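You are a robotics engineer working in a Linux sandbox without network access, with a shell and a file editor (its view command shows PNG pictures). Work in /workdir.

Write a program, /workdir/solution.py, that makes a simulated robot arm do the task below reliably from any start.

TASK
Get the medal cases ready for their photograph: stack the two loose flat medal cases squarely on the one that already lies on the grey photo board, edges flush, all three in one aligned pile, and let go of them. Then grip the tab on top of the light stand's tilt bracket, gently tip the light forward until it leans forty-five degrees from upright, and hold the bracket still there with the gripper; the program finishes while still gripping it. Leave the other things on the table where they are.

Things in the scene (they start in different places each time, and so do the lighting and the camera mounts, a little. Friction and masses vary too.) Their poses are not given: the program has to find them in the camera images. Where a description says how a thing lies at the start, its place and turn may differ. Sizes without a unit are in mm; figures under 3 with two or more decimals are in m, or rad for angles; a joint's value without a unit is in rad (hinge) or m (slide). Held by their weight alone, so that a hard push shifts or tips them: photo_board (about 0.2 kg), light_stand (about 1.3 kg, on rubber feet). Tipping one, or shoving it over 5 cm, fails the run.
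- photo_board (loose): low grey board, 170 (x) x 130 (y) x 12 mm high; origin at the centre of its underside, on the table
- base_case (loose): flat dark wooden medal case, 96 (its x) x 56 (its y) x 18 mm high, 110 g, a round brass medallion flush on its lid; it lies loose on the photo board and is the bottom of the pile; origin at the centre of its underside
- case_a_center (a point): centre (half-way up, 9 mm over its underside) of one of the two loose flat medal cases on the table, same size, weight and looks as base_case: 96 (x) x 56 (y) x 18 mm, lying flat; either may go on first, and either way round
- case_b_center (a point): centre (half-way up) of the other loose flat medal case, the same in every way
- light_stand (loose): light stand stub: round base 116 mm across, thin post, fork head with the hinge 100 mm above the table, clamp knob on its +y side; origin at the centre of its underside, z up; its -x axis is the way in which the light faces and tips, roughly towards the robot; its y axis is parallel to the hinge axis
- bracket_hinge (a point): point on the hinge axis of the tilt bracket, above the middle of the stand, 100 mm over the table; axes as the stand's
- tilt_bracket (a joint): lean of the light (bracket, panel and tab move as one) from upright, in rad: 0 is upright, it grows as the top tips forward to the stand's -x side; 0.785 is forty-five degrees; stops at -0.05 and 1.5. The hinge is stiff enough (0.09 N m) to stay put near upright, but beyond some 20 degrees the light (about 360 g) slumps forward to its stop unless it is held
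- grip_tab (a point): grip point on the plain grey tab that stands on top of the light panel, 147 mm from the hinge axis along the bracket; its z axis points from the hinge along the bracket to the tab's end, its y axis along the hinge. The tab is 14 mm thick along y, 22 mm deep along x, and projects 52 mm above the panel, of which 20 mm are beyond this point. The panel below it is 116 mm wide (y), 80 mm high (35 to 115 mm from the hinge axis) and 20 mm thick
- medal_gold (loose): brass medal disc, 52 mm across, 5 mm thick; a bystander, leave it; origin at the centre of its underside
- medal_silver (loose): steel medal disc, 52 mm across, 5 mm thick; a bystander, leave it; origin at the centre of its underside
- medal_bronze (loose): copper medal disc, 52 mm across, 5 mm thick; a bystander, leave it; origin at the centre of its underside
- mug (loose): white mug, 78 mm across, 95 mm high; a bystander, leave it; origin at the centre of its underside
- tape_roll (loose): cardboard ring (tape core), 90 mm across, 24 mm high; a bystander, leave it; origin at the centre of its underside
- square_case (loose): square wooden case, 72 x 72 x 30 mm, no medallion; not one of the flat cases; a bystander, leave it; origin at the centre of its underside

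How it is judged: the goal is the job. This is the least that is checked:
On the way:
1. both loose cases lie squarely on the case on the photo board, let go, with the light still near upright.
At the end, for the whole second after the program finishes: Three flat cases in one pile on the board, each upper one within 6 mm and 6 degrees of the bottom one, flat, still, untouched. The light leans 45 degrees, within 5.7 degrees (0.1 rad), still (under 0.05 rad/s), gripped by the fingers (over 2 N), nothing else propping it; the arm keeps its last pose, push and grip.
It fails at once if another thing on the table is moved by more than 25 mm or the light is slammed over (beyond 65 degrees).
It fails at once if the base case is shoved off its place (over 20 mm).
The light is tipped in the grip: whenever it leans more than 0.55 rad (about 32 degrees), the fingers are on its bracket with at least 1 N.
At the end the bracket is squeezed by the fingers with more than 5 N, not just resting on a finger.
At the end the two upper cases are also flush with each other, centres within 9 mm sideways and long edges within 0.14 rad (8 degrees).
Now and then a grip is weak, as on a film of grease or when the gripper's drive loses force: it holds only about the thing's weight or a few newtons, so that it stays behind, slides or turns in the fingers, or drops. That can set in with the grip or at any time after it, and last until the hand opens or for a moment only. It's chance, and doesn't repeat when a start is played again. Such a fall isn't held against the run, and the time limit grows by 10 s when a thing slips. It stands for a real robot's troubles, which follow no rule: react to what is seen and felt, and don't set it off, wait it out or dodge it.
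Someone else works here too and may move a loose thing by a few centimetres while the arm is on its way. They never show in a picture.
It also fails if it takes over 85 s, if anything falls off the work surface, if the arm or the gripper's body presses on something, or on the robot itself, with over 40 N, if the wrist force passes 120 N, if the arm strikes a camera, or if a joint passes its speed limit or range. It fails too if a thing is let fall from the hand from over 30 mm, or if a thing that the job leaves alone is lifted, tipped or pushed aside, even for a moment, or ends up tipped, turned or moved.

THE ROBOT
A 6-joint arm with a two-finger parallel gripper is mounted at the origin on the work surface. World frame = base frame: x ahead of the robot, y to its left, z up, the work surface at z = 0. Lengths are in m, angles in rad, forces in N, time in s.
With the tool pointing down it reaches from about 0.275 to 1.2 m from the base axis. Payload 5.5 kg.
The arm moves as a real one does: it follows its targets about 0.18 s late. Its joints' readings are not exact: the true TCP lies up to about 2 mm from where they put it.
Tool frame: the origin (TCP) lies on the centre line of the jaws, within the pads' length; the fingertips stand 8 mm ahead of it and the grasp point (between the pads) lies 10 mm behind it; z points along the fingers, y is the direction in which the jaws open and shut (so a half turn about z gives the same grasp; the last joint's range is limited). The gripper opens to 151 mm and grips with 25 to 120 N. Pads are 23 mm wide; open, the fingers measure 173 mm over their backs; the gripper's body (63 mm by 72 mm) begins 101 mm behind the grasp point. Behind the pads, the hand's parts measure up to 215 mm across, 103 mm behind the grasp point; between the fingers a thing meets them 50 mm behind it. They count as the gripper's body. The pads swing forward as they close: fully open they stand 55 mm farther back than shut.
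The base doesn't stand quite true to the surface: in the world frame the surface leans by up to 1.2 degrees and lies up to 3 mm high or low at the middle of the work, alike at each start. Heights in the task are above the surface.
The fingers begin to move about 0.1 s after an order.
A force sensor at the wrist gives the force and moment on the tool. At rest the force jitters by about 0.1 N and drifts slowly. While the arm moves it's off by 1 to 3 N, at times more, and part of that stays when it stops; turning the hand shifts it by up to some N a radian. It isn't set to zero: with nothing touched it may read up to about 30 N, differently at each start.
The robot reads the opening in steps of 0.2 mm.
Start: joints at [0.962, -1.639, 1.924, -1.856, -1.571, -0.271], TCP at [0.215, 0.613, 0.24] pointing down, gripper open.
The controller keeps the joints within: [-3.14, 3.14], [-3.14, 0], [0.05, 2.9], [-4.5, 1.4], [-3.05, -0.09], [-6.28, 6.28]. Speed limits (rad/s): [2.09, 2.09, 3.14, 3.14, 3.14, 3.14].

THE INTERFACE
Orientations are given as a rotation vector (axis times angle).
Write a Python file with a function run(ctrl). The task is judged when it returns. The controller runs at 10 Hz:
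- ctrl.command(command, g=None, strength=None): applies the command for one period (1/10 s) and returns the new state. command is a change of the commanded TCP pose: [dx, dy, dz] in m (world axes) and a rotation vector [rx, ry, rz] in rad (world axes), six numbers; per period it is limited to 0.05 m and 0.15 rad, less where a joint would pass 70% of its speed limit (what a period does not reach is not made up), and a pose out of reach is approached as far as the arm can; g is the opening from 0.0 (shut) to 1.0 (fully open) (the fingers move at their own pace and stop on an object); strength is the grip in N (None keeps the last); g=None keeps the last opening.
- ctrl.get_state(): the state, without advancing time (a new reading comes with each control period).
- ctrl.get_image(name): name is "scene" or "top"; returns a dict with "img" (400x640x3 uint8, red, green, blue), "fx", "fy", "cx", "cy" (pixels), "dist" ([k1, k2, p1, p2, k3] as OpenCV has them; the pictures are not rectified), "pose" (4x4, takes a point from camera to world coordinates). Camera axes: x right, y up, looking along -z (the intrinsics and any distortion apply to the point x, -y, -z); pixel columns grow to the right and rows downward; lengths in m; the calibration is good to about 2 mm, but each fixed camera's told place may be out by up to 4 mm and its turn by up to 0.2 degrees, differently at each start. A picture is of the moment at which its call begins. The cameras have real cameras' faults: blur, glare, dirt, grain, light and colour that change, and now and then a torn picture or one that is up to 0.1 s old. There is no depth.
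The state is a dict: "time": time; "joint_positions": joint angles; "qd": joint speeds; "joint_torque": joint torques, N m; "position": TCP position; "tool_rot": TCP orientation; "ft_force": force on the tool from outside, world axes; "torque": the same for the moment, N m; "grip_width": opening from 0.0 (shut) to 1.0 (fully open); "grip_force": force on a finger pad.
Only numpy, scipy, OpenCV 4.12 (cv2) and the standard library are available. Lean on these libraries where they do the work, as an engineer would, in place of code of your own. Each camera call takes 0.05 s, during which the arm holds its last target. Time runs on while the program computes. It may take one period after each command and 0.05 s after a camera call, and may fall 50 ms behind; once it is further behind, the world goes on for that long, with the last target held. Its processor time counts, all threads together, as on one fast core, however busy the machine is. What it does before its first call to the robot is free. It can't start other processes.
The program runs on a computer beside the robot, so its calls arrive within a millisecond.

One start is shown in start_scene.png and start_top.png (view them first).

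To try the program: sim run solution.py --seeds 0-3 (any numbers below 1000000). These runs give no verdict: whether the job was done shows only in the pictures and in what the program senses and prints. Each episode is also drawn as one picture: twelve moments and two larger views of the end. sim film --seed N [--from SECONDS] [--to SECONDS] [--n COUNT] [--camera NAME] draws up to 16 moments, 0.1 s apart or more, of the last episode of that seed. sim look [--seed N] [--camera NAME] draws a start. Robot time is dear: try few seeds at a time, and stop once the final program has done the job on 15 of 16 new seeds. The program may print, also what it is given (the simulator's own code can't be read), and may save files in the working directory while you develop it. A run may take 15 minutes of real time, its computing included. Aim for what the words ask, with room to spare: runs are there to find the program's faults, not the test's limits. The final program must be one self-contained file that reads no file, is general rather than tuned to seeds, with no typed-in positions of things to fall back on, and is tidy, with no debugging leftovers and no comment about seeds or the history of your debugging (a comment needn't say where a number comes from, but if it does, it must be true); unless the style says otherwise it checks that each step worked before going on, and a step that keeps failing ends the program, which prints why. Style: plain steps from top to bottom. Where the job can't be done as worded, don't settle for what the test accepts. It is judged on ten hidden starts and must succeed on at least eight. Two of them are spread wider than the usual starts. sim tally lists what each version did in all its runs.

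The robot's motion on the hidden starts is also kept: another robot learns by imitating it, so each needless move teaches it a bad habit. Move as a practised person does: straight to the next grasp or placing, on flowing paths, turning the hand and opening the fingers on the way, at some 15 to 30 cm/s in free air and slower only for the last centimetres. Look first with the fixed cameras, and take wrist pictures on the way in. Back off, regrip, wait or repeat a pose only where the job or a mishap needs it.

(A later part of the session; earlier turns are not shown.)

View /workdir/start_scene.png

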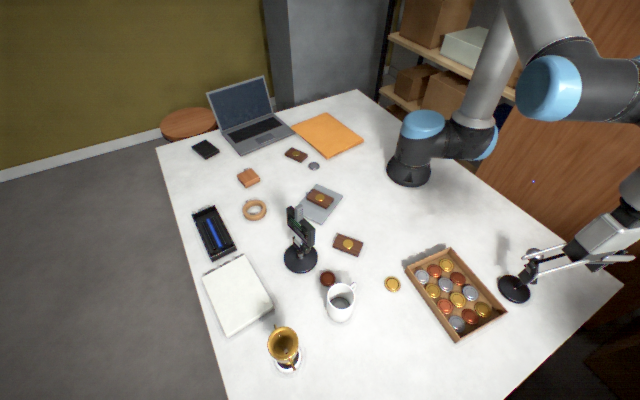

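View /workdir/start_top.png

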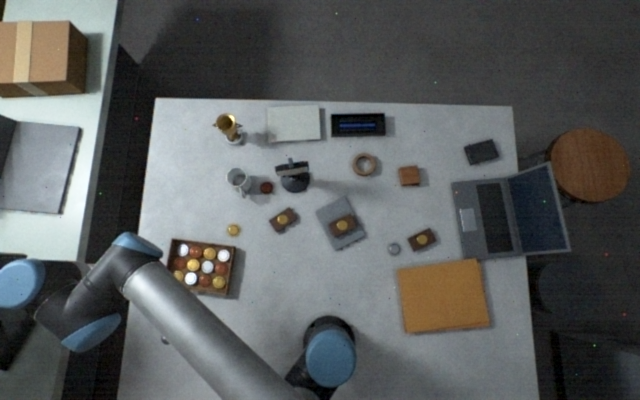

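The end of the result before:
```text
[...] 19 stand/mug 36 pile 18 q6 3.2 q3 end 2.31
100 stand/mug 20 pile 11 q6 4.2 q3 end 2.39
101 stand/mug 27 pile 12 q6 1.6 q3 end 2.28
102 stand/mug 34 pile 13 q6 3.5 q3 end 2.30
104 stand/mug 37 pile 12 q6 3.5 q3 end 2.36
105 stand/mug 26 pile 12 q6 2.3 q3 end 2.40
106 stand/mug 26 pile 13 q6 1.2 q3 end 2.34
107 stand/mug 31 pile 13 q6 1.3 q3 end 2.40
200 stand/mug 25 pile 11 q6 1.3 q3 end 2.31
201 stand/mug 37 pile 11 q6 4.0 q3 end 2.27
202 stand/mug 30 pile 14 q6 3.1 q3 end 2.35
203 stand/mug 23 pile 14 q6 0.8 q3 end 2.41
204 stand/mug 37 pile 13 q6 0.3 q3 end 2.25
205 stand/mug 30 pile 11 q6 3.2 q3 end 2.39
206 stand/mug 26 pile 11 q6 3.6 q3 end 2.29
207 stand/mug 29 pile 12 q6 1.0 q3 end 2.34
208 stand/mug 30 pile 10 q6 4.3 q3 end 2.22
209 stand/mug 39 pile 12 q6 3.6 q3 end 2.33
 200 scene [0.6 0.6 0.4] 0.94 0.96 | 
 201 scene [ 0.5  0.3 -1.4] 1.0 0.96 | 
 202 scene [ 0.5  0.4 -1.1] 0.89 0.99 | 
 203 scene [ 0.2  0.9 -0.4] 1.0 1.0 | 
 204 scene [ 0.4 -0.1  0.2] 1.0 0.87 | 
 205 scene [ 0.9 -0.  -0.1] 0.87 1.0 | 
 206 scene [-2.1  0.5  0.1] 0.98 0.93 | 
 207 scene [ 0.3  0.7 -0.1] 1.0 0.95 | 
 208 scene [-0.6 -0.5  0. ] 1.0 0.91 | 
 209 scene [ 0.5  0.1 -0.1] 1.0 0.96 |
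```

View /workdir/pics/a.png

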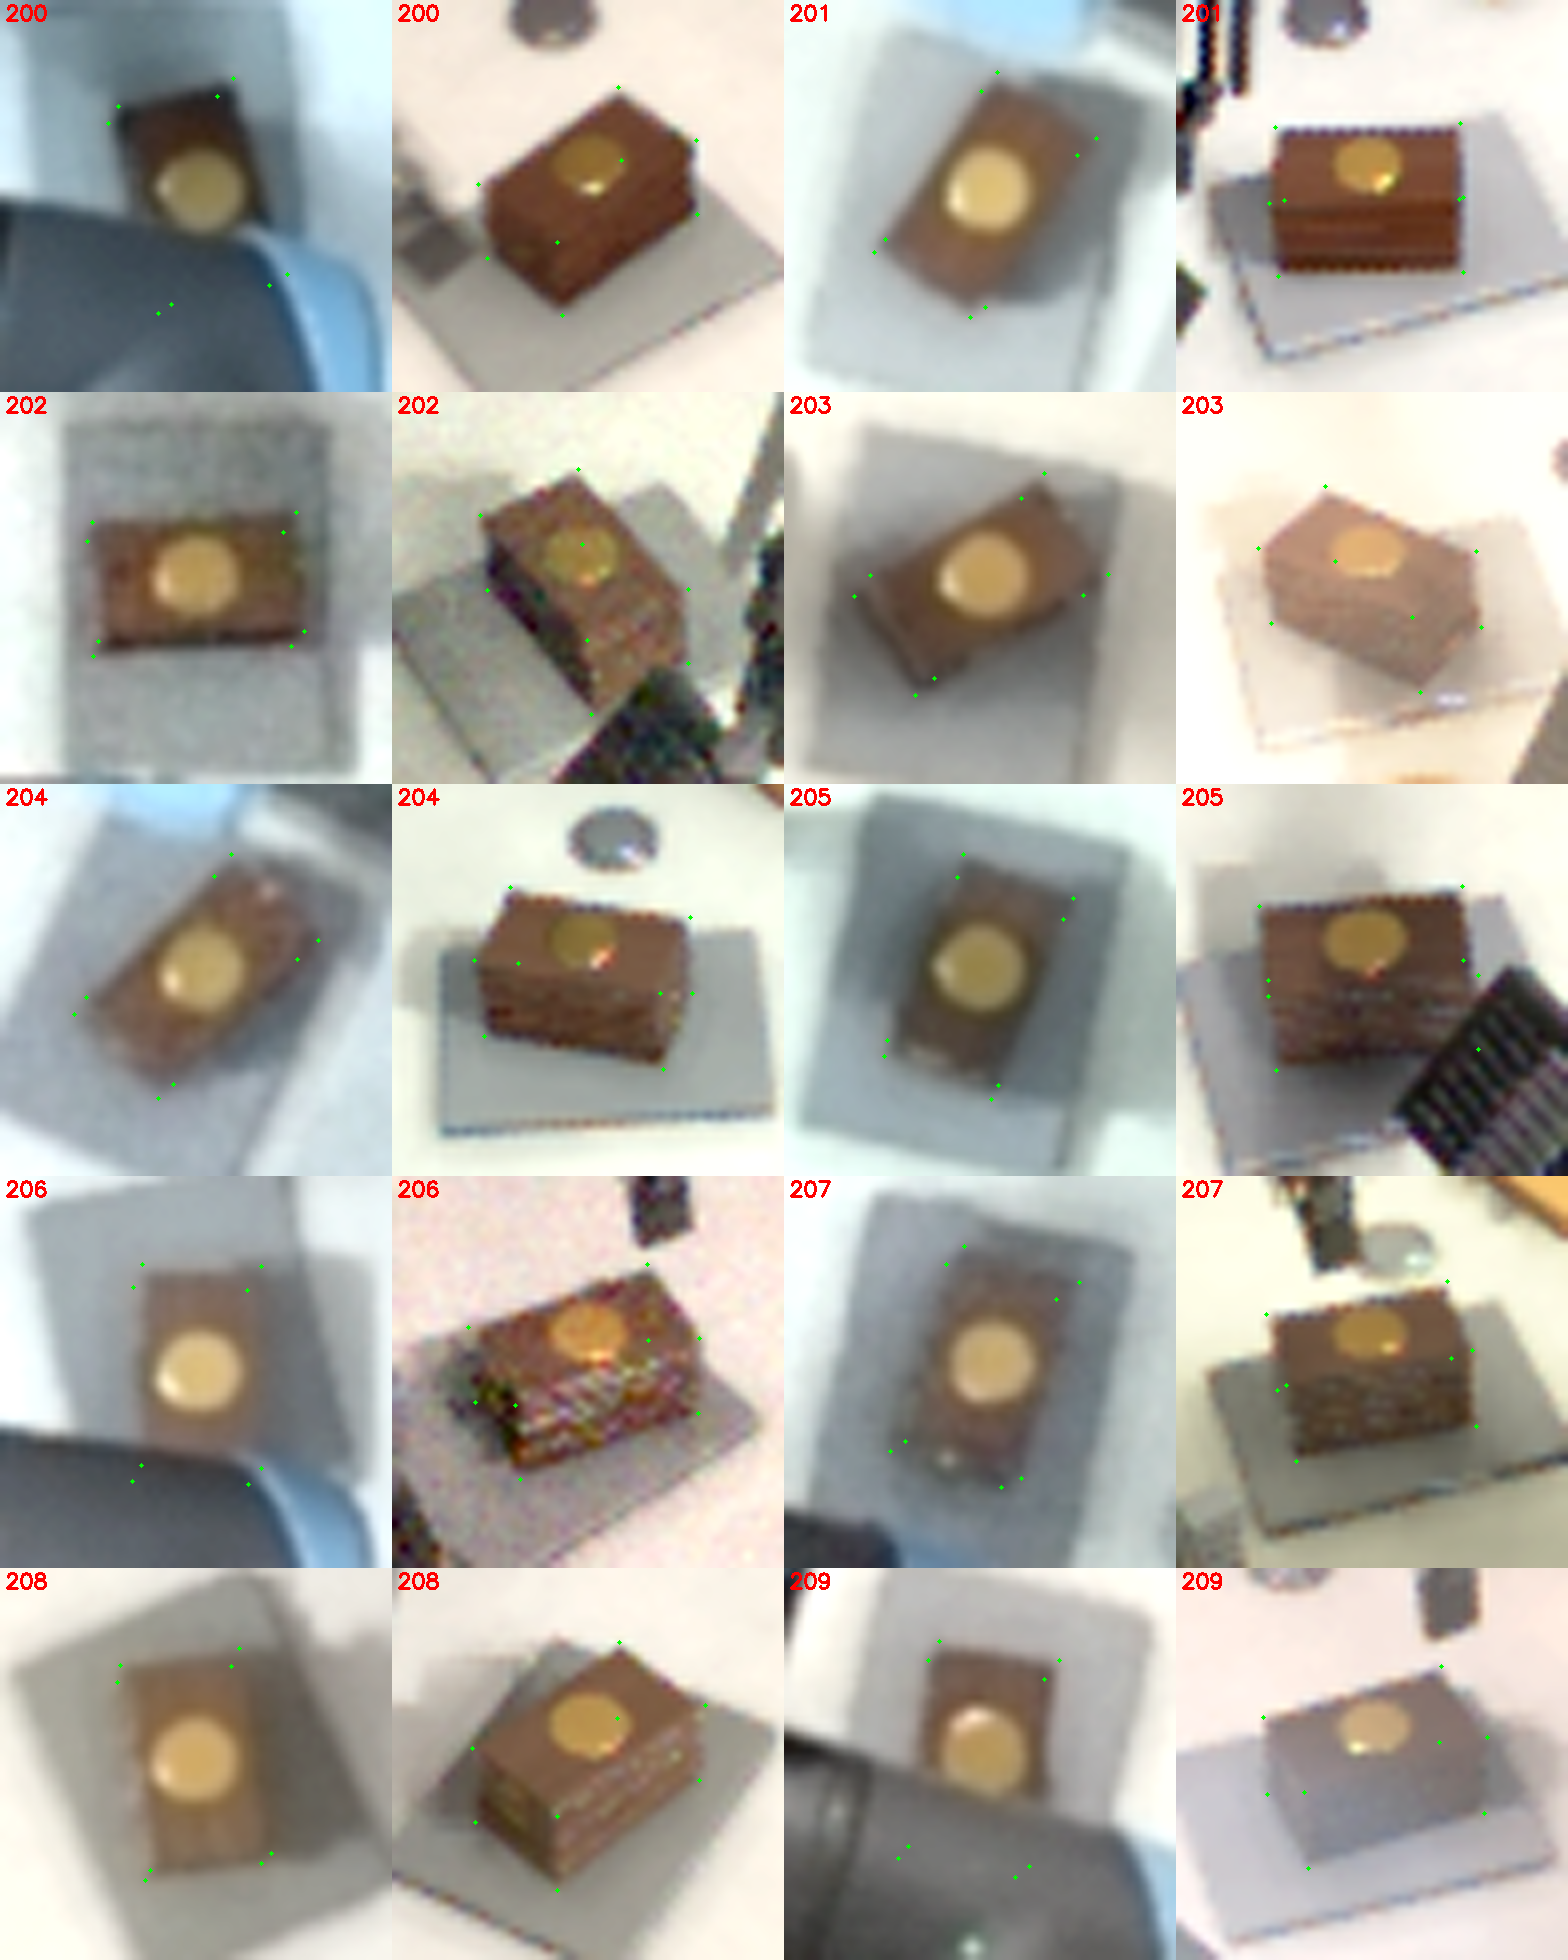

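```bash
cd /workdir; python3 - <<'E'
exec(open('ed.py').read())
rep("# its rounded edges make it look smaller","# as it shows in the pictures")
rep('''def case_shape(pose):''','''def case_shape(pose):''')
rep('''    def at(self, pose):
''','''    def at(self, pose):
        """The same kind of thing at another pose."""
''')
rep('''def best_fits(views, candidates):
''','''def best_fits(views, candidates):
    """Fit each candidate; return them with the best supported first."""
''')
rep('''    def still_lies_there(self, case):
''','''    def still_lies_there(self, case):
        """Whether a case that slipped from the fingers stayed behind where it was gripped."""
''')
rep('''    def add_to_pile(self):
''','''    def add_to_pile(self):
        """Note that a case has been set down on the pile; the next pictures tell exactly where."""
''')
rep('''    def cost(option):
        twist = turn_between(robot.goal_rot, option)
        return np.linalg.norm(twist) + 10 * (abs(robot.state["joint_positions"][5] - twist[2]) > 4.2)
    return min((0.0, np.pi), key=lambda angle: cost(rot @ turn("z", angle)))''','''    def cost(angle):
        twist = turn_between(robot.goal_rot, rot @ turn("z", angle))
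        winds_up_wrist = abs(robot.state["joint_positions"][5] - twist[2]) > 4.2
        return winds_up_wrist, np.linalg.norm(twist)

    return min((0.0, np.pi), key=cost)''')
rep('"""Of the two hand orientations that give the same grip, the one that needs less turning."""','"""No turn or a half turn about the fingers gives the same grip; return the one that is nearer."""')
rep('''    """Carry the gripped case to the pile, set it down and let go."""''','''    """Carry the gripped case to the pile, set it down and let go; if it slips out, find it again."""''')
save()
import ast,re
names=re.findall(r'^(?:def |class )?([A-Za-z_]+)(?:\(| =|,|:)',s,re.M)+re.findall(r'^    def (\w+)',s,re.M)
print([n for n in set(names) if len(re.findall(r'\b'+n+r'\b',s))<2])
E
awk 'length>120' solution.py; wc -l solution.py; sed -n 1,60p solution.py; sed -n '/^def travel/,/^def pick_up/p' solution.py
```

```bash
cd /workdir; sim run solution.py --seeds 5000-5015 | sed 's/(forces smoothed[^)]*)//' | grep -v printed:
```

```text
[]
1009 solution.py
"""Stack two medal cases on a third, then tip the light to 45 degrees and hold it.

Things are found by fitting the outlines of simple 3D shapes to edges in the two
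fixed cameras, whose poses are first corrected against the robot's own foot.
The job itself is in run(), at the end of the file.
"""
import itertools

import cv2
import numpy as np
from scipy.interpolate import BPoly
from scipy.optimize import least_squares
from scipy.spatial.transform import Rotation

cv2.setNumThreads(1)

# The cell: the work surface is z = a + b x + c y, as touched with the fingertips.
SURFACE = (-0.0005, 0.0014, -0.012)
WORK_X, WORK_Y = (0.24, 0.80), (-0.56, 0.56)
TCP_OFFSET = np.array([-0.001, 0.001, 0.0])    # from where the joints put the TCP to where the cameras see it
PERIOD = 0.1

# The things.
CASE = np.array([0.096, 0.056, 0.018])
BOARD_HEIGHT = 0.012
HINGE_HEIGHT = 0.100
TAB_RADIUS = 0.147
TAB_THICKNESS = 0.014
MUG_RADIUS, MUG_HEIGHT, MUG_HANDLE = 0.039, 0.095, 0.026
GOAL_LEAN = np.pi / 4
SAFE_LEAN = 0.15            # the light stays put by itself at this lean

# The hand and its motion.
FULL_OPENING = 0.151
FINGER_LINK = 0.080
GRIP = 25.0
PAD_SQUASH = 0.001          # a firm grip reads this much narrower than the thing
JAW_ROOM = 0.020            # opening beyond the width of what is to be gripped
GRIP_DEPTH = 0.0135         # fingertips below the lid of a gripped case
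FINAL_PITCH = 0.25          # lean of the hand when the light is at its goal
SPEED, CRAWL_SPEED, ACCELERATION, TURN_RATE = 0.30, 0.012, 0.7, 1.3
TIP_RATE = 0.45
CLEARANCE = 0.035
FLUSH = 0.004               # a case further off than this is placed again

UP = np.array([0.0, 0.0, 1.0])
DOWNWARD = np.diag([1.0, -1.0, -1.0])
LEVEL = Rotation.from_rotvec([SURFACE[2], -SURFACE[1], 0]).as_matrix()


class Failure(Exception):
    """A step of the job could not be done."""


# ---------------------------------------------------------------- geometry

def turn(axis, angle):
    c, s = np.cos(angle), np.sin(angle)
    return np.array({"x": [[1, 0, 0], [0, c, -s], [0, s, c]],
                     "y": [[c, 0, s], [0, 1, 0], [-s, 0, c]],
def travel(robot, table, goal_of, give_up, subject=None, opening=None, lead_in=0.03, crawl=lambda: 0):
    """Take the hand to goal_of(), which follows the subject as the cameras see it on the way.

    The last lead_in metres go straight down, the last crawl() metres slowly enough to stop at a touch.
    Returns "arrived", "touched" when the hand meets something, or "gave up".
    """
    start_rot, (goal_pos, goal_rot) = robot.goal_rot, goal_of()
    twist = turn_between(start_rot, goal_rot)
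    path, share = plan_path(robot, table, goal_pos, goal_rot, opening or robot.opening, lead_in)
    along = np.r_[0, np.cumsum(np.linalg.norm(np.diff(path, axis=0), axis=1))]
    limits = speed_limits(path, along, share * np.linalg.norm(twist))
    done, speed, detour = 0.0, 0.0, np.zeros(6)
    for period in range(150):
        pos, rot = goal_of()
        behind = np.r_[pos - goal_pos, turn_between(goal_rot, rot)] - detour
        detour += np.r_[limited(behind[:3] * 0.5, 0.01), limited(behind[3:] * 0.5, 0.05)]
        unsettled = np.linalg.norm(behind[:3]) > 0.003 or np.linalg.norm(behind[3:]) > 0.05
        halt = along[-1] - lead_in if unsettled or (subject and subject.rumour is not None) else np.inf
        for _ in range(5):
            speed = min(speed + ACCELERATION * PERIOD / 5, np.interp(done, along, limits),
                        CRAWL_SPEED + 4 * max(along[-1] - crawl() - done, 0), 5 * max(halt - done, 0))
            done = min(done + speed * PERIOD / 5, along[-1])
        left, part = along[-1] - done, np.interp(done, along, share)
        clear_of_start = done > 0.06 or robot.pos[2] > 0.1
        robot.command(np.array([np.interp(done, along, column) for column in path.T]) + part * detour[:3],
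                      turned(turned(start_rot, part * twist), part * detour[3:]),
                      opening if clear_of_start else None)
        if left < lead_in + 0.02 and robot.jolt[2] > 6:
            robot.ease_off()
            return "touched"
        if done > 0.05 and period > 6 and np.linalg.norm(robot.jolt) > 25:
            robot.command(robot.pos)
            raise Failure("the hand ran into something")
        if give_up():
            robot.brake()
            return "gave up"
        if left == 0:
            return "arrived"
        if subject and done > 0.03 and left > 0.012 and (period % 3 == 0 or table.in_doubt()):
            table.glance(subject)
    raise Failure("the hand could not settle on its goal")


# --------------------------------------------------------------- the steps

def nearest_half_turn(robot, rot):
    """No turn or a half turn about the fingers gives the same grip; return the one that is nearer."""
    def cost(angle):
        twist = turn_between(robot.goal_rot, rot @ turn("z", angle))
        winds_up_wrist = abs(robot.state["joint_positions"][5] - twist[2]) > 4.2
        return winds_up_wrist, np.linalg.norm(twist)

    return min((0.0, np.pi), key=cost)


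def case_grip(pose, width, angle):
    """TCP pose that holds a case, with the hand turned by angle from the case's own axes."""
    lid, axes = case_frame(pose)
    return lid + axes[:, 2] * (fingertip_reach(width) - GRIP_DEPTH), axes @ DOWNWARD @ turn("z", angle)


def choose_grip(robot, table, case):
    """Grip across the case, unless the mug or the stand leaves more room for a grip along it."""
    def room(width, angle):
        grips = [case_grip(pose, width, angle) for pose in (case.pose, table.next_place())]
        points = np.vstack([hand_points(width + JAW_ROOM) @ rot.T + pos for pos, rot in grips])
        return min(table.clearance(points, MUG_RADIUS), table.clearance(points) + 0.01, 0.012)

    width, angle = (CASE[0], np.pi / 2) if room(CASE[0], np.pi / 2) > room(CASE[1], 0) + 0.005 else (CASE[1], 0)
    return width, angle + nearest_half_turn(robot, case_grip(case.pose, width, angle)[1])


def look_for(robot, table, case):
    """Find a case that got away, drawing the arm out of the cameras' way as far as needed."""
    spot, rot = CIRCLE * 0.09 + above_table(*robot.pos[:2], CASE[2]), robot.goal_rot

    def spot_in_view():
        arm = robot.solids()
        return not any(masked(view.mask_of(arm), view.project(spot)).any() for view in table.views.values())

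    for far_enough in (spot_in_view, lambda: False):
        travel(robot, table, lambda: (robot.home, rot), far_enough)
        if table.find_stray(case):
            return
    raise Failure("lost sight of a case")


def pick_up(robot, table, case, width, angle):
```

```text
seed 5000: ran (19.84 s, 1.14 s of it while the program computed)
  peaks : {'wrist_N': 78.77, 'joint_speed': 0.45}; upsets: ['case_a was moved 32 mm at 2.8 s']
    done: the cases are stacked and the light is held at 45 degrees
seed 5001: ran (20.39 s, 1.49 s of it while the program computed)
  peaks : {'wrist_N': 11.36, 'joint_speed': 0.31}
    done: the cases are stacked and the light is held at 45 degrees
seed 5002: ran (19.45 s, 1.0 s of it while the program computed)
  peaks : {'wrist_N': 11.79, 'joint_speed': 0.46}; upsets: ['case_a was moved 31 mm at 5.9 s']
    done: the cases are stacked and the light is held at 45 degrees
seed 5003: ran (22.32 s, 1.82 s of it while the program computed)
  peaks : {'wrist_N': 9.64, 'joint_speed': 0.61}; upsets: ['case_a was moved 25 mm at 3.9 s']
    done: the cases are stacked and the light is held at 45 degrees
seed 5004: ran (21.18 s, 1.28 s of it while the program computed)
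  peaks : {'wrist_N': 8.66, 'joint_speed': 0.36}
    done: the cases are stacked and the light is held at 45 degrees
seed 5005: ran (21.08 s, 1.58 s of it while the program computed)
  peaks : {'wrist_N': 11.36, 'joint_speed': 0.37}
    done: the cases are stacked and the light is held at 45 degrees
seed 5006: ran (20.49 s, 1.19 s of it while the program computed)
  peaks : {'wrist_N': 12.9, 'joint_speed': 0.4}
    done: the cases are stacked and the light is held at 45 degrees
seed 5007: ran (20.77 s, 1.82 s of it while the program computed)
  peaks : {'wrist_N': 11.84, 'joint_speed': 0.34}
    done: the cases are stacked and the light is held at 45 degrees
seed 5008: ran (20.23 s, 1.08 s of it while the program computed)
  peaks : {'wrist_N': 12.47, 'joint_speed': 0.43}
    done: the cases are stacked and the light is held at 45 degrees
seed 5009: ran (19.03 s, 0.73 s of it while the program computed)
  peaks : {'wrist_N': 10.23, 'joint_speed': 0.38}; upsets: ['case_a was moved 29 mm at 6.2 s']
    done: the cases are stacked and the light is held at 45 degrees
seed 5010: ran (19.82 s, 1.12 s of it while the program computed)
  peaks : {'wrist_N': 15.53, 'joint_speed': 0.32}; upsets: ['case_a was moved 34 mm at 6.2 s']
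    done: the cases are stacked and the light is held at 45 degrees
seed 5011: ran (19.97 s, 0.87 s of it while the program computed)
  peaks : {'wrist_N': 10.98, 'joint_speed': 0.32}
    done: the cases are stacked and the light is held at 45 degrees
seed 5012: ran (20.72 s, 1.23 s of it while the program computed)
  peaks : {'wrist_N': 9.7, 'joint_speed': 0.53}
    done: the cases are stacked and the light is held at 45 degrees
seed 5013: ran (20.33 s, 0.68 s of it while the program computed)
  peaks : {'wrist_N': 12.24, 'joint_speed': 0.57}; upsets: ['case_a was moved 25 mm at 2.7 s']
    done: the cases are stacked and the light is held at 45 degrees
seed 5014: ran (22.61 s, 1.46 s of it while the program computed)
  peaks : {'wrist_N': 16.02, 'joint_speed': 0.42}
    done: the cases are stacked and the light is held at 45 degrees
seed 5015: ran (21.06 s, 1.51 s of it while the program computed)
  peaks : {'wrist_N': 15.0, 'joint_speed': 0.33}; upsets: ['case_a was moved 31 mm at 7.4 s']
    done: the cases are stacked and the light is held at 45 degrees
seed 5000 drawn, picture: /workdir/pics/film_84_5000.png
seed 5001 drawn, picture: /workdir/pics/film_84_5001.png
seed 5002 drawn, picture: /workdir/pics/film_84_5002.png
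seed 5003 drawn, picture: /workdir/pics/film_84_5003.png
seed 5004 drawn, picture: /workdir/pics/film_84_5004.png
seed 5005 drawn, picture: /workdir/pics/film_84_5005.png
seed 5006 drawn, picture: /workdir/pics/film_84_5006.png
seed 5007 drawn, picture: /workdir/pics/film_84_5007.png
seed 5008 drawn, picture: /workdir/pics/film_84_5008.png
seed 5009 drawn, picture: /workdir/pics/film_84_5009.png
seed 5010 drawn, picture: /workdir/pics/film_84_5010.png
seed 5011 drawn, picture: /workdir/pics/film_84_5011.png
seed 5012 drawn, picture: /workdir/pics/film_84_5012.png
seed 5013 drawn, picture: /workdir/pics/film_84_5013.png
seed 5014 drawn, picture: /workdir/pics/film_84_5014.png
seed 5015 drawn, picture: /workdir/pics/film_84_5015.png
16 run
```

```bash
cd /workdir; python3 - <<'E'
import cv2,numpy as np
o=[]
for s in range(5000,5016):
    im=cv2.imread('pics/film_84_%d.png'%s);p=cv2.resize(im[800:1030,770:1000],None,fx=2.1,fy=2.1,interpolation=cv2.INTER_CUBIC);cv2.putText(p,str(s),(5,25),0,.8,(0,0,255),2);o.append(p)
cv2.imwrite('pics/a.png',np.vstack([np.hstack(o[i:i+4]) for i in range(0,16,4)]))
E
sim film --seed 5000 --from 3 --to 14 --n 16; sim tally | tail -4
```

View /workdir/pics/a.png

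View /workdir/pics/film_84_5000.png

```text
picture: /workdir/pics/part_1_5000.png
version 15, dev.py: 1 runs, on seeds 10; peak wrist force 13 N, highest fall 0 mm, largest shift of a thing to be left alone 1 mm
version 16, dev.py: 1 runs, on seeds 11; peak wrist force 24 N, highest fall 0 mm, largest shift of a thing to be left alone 2 mm
version 17, dev.py: 11 runs, on seeds 103,200-209; peak wrist force 16 N, highest fall 0 mm, largest shift of a thing to be left alone 0 mm
version 18, solution.py as it stands: 16 runs, on seeds 5000-5015; peak wrist force 79 N, highest fall 0 mm, largest shift of a thing to be left alone 4 mm
```

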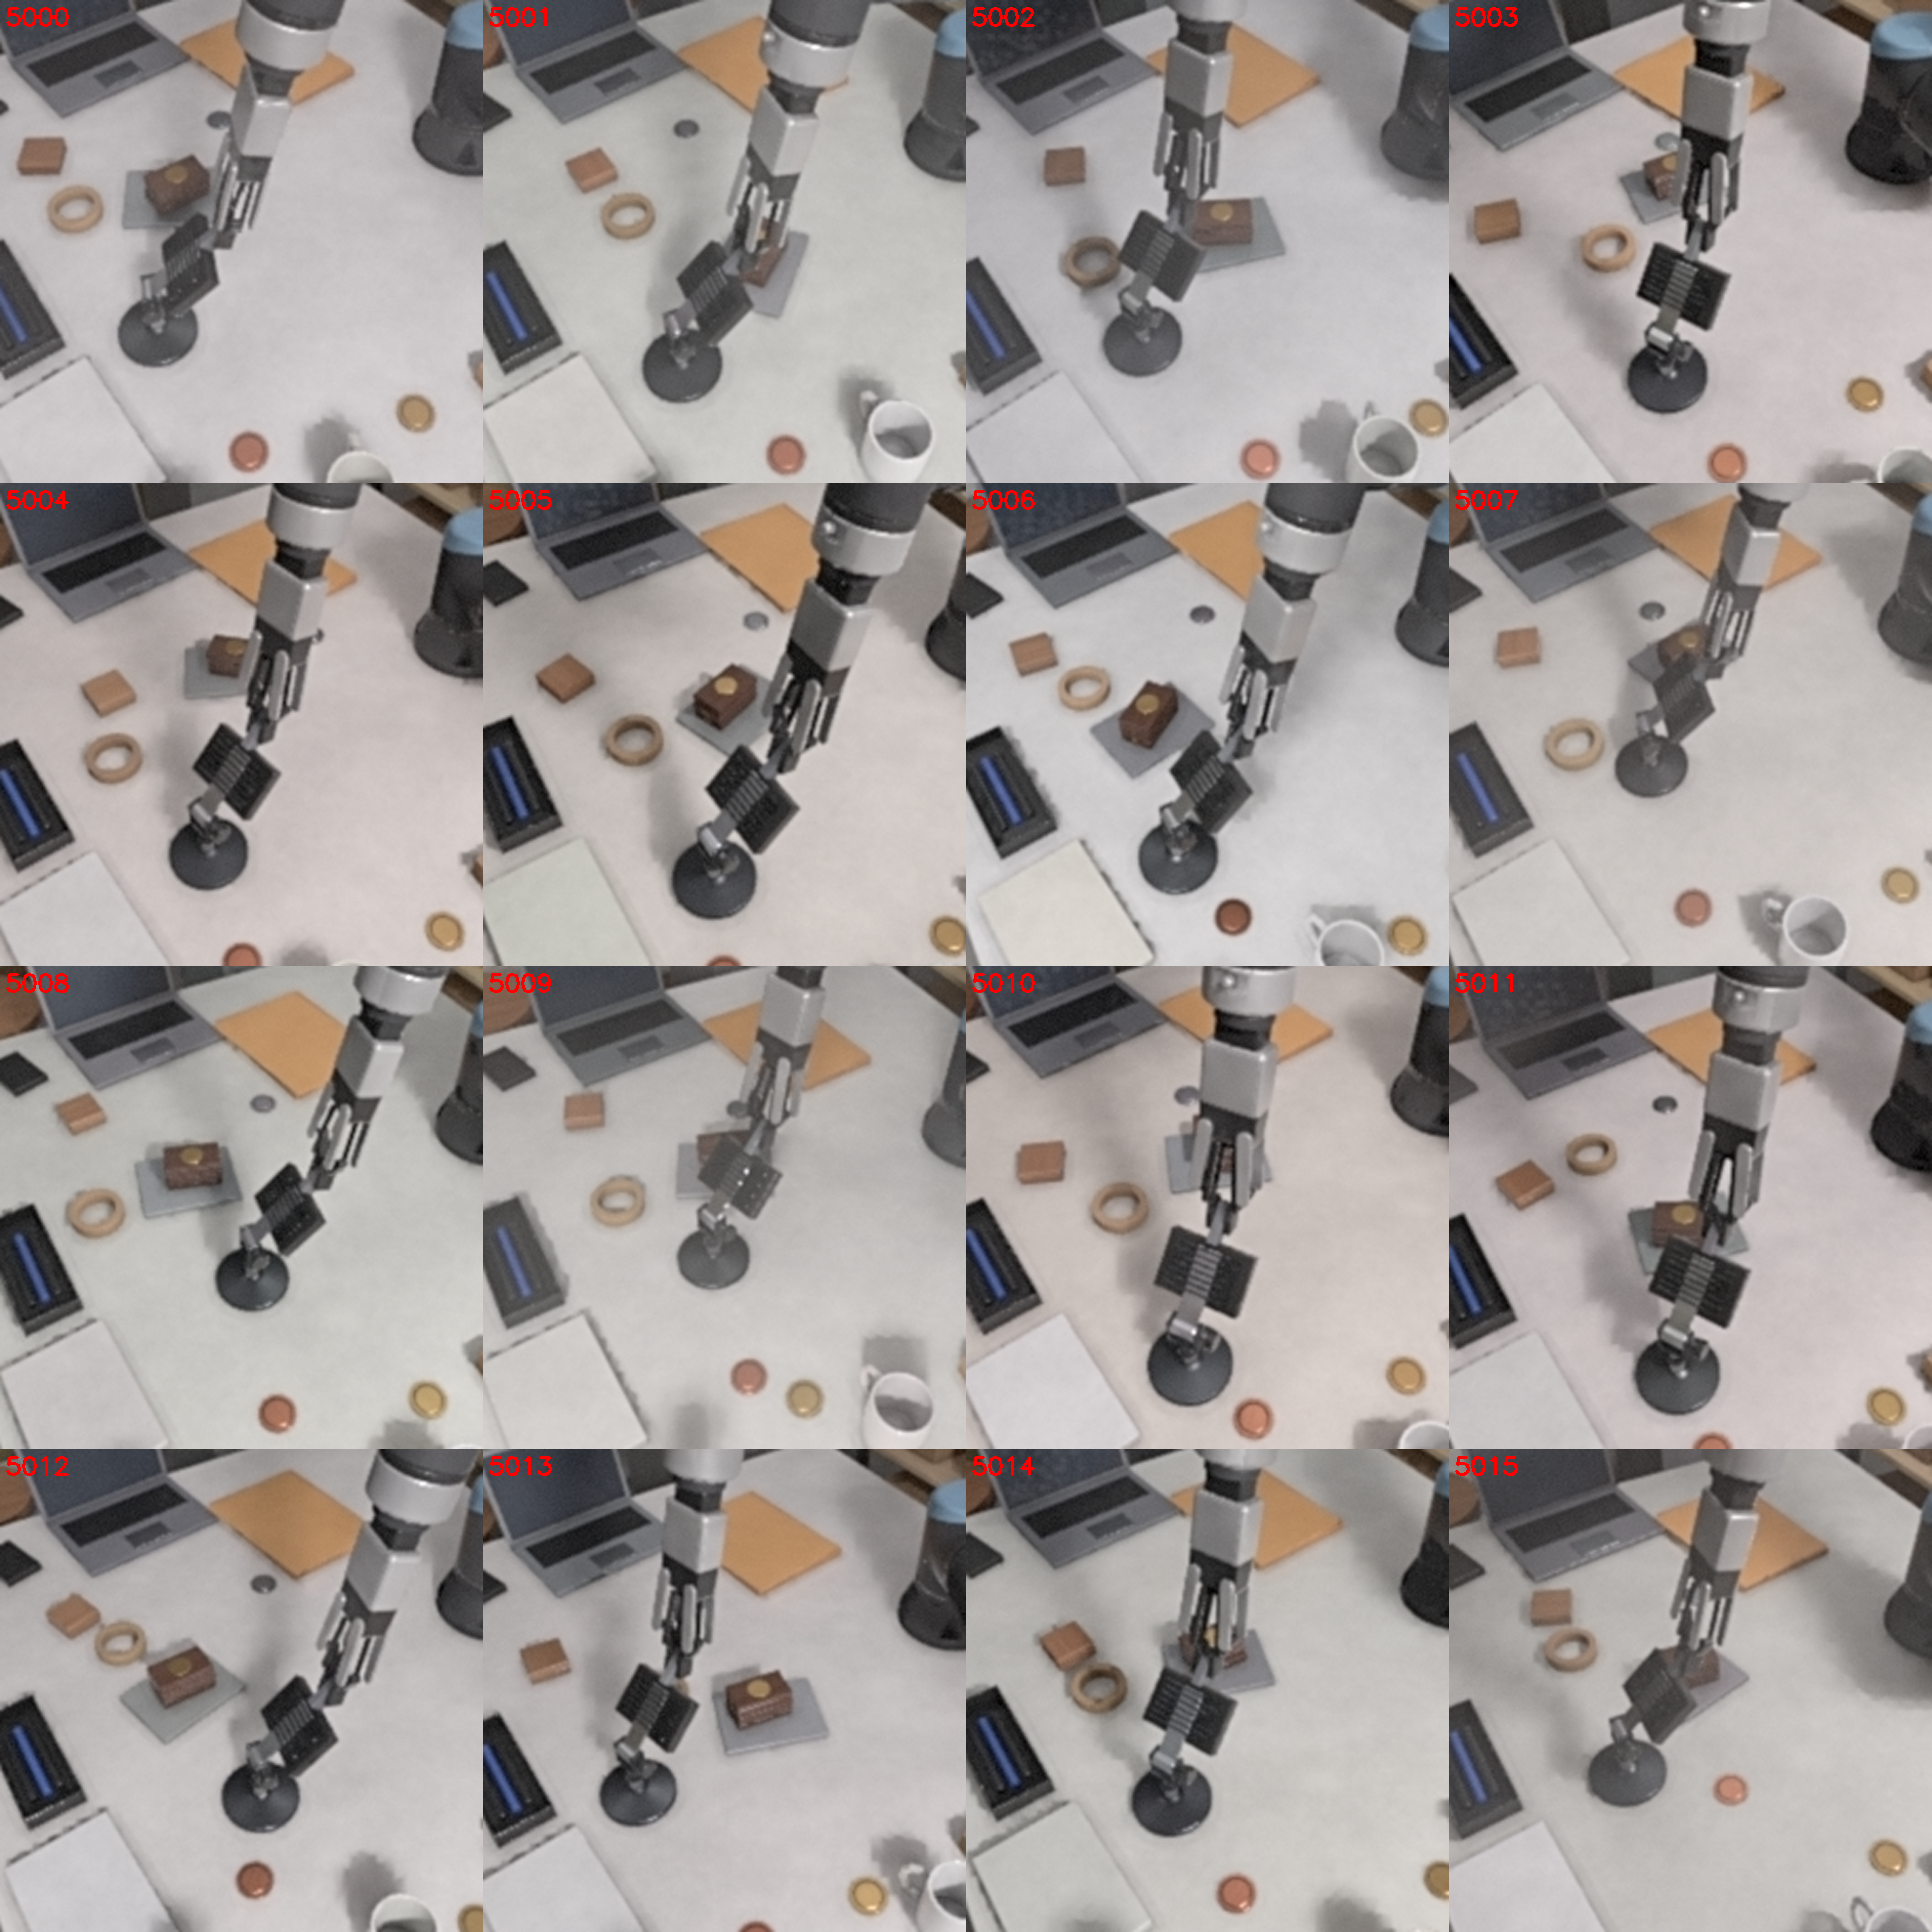

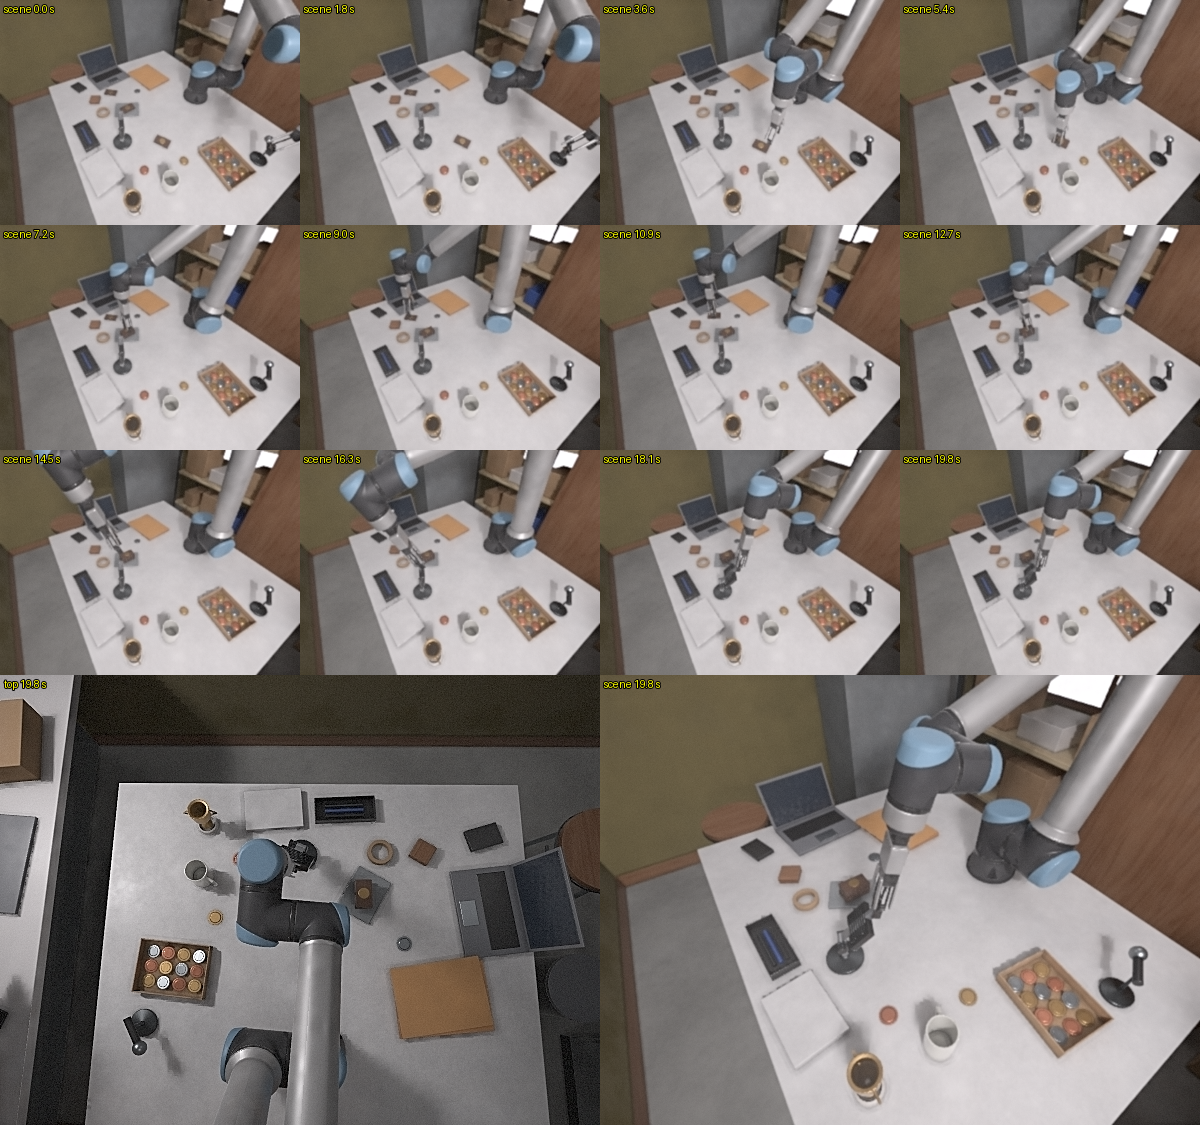

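```bash
cd /workdir; sim tally; for s in $(seq 5000 5015); do sim film --seed $s --from 0 --to 30 --n 2 --camera top; done | head -3; python3 -c "
import cv2,glob
print([(f,cv2.imread(f).shape) for f in sorted(glob.glob('pics/part*500[01]*'))])"
```

View /workdir/pics/part_1_5000.png

```text
versions 1-6: 40 runs
version 7, dev.py: 1 runs, on seeds 4; peak wrist force 14 N, highest fall 46 mm, largest shift of a thing to be left alone 0 mm
version 8, dev.py: 1 runs, on seeds 5; peak wrist force 11 N, highest fall 26 mm, largest shift of a thing to be left alone 2 mm
version 9, dev.py: 1 runs, on seeds 6; peak wrist force 121 N, highest fall 24 mm, largest shift of a thing to be left alone 12 mm
version 10, dev.py: 1 runs, on seeds 7; peak wrist force 44 N, highest fall 10 mm, largest shift of a thing to be left alone 1 mm
version 11, dev.py: 1 runs, on seeds 6; peak wrist force 20 N, highest fall 24 mm, largest shift of a thing to be left alone 1 mm
version 12, dev.py: 1 runs, on seeds 8; peak wrist force 13 N, highest fall 17 mm, largest shift of a thing to be left alone 0 mm
version 13, dev.py: 1 runs, on seeds 9; peak wrist force 19 N, highest fall 22 mm, largest shift of a thing to be left alone 1 mm
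version 14, dev.py: 8 runs, on seeds 100-107; peak wrist force 22 N, highest fall 0 mm, largest shift of a thing to be left alone 1 mm
version 15, dev.py: 1 runs, on seeds 10; peak wrist force 13 N, highest fall 0 mm, largest shift of a thing to be left alone 1 mm
version 16, dev.py: 1 runs, on seeds 11; peak wrist force 24 N, highest fall 0 mm, largest shift of a thing to be left alone 2 mm
version 17, dev.py: 11 runs, on seeds 103,200-209; peak wrist force 16 N, highest fall 0 mm, largest shift of a thing to be left alone 0 mm
version 18, solution.py as it stands: 16 runs, on seeds 5000-5015; peak wrist force 79 N, highest fall 0 mm, largest shift of a thing to be left alone 4 mm
picture: /workdir/pics/part_2_5000.png
picture: /workdir/pics/part_3_5001.png
picture: /workdir/pics/part_4_5002.png
[('pics/part_1_5000.png', (900, 1200, 3)), ('pics/part_2_5000.png', (450, 1200, 3)), ('pics/part_3_5001.png', (450, 1200, 3))]
```

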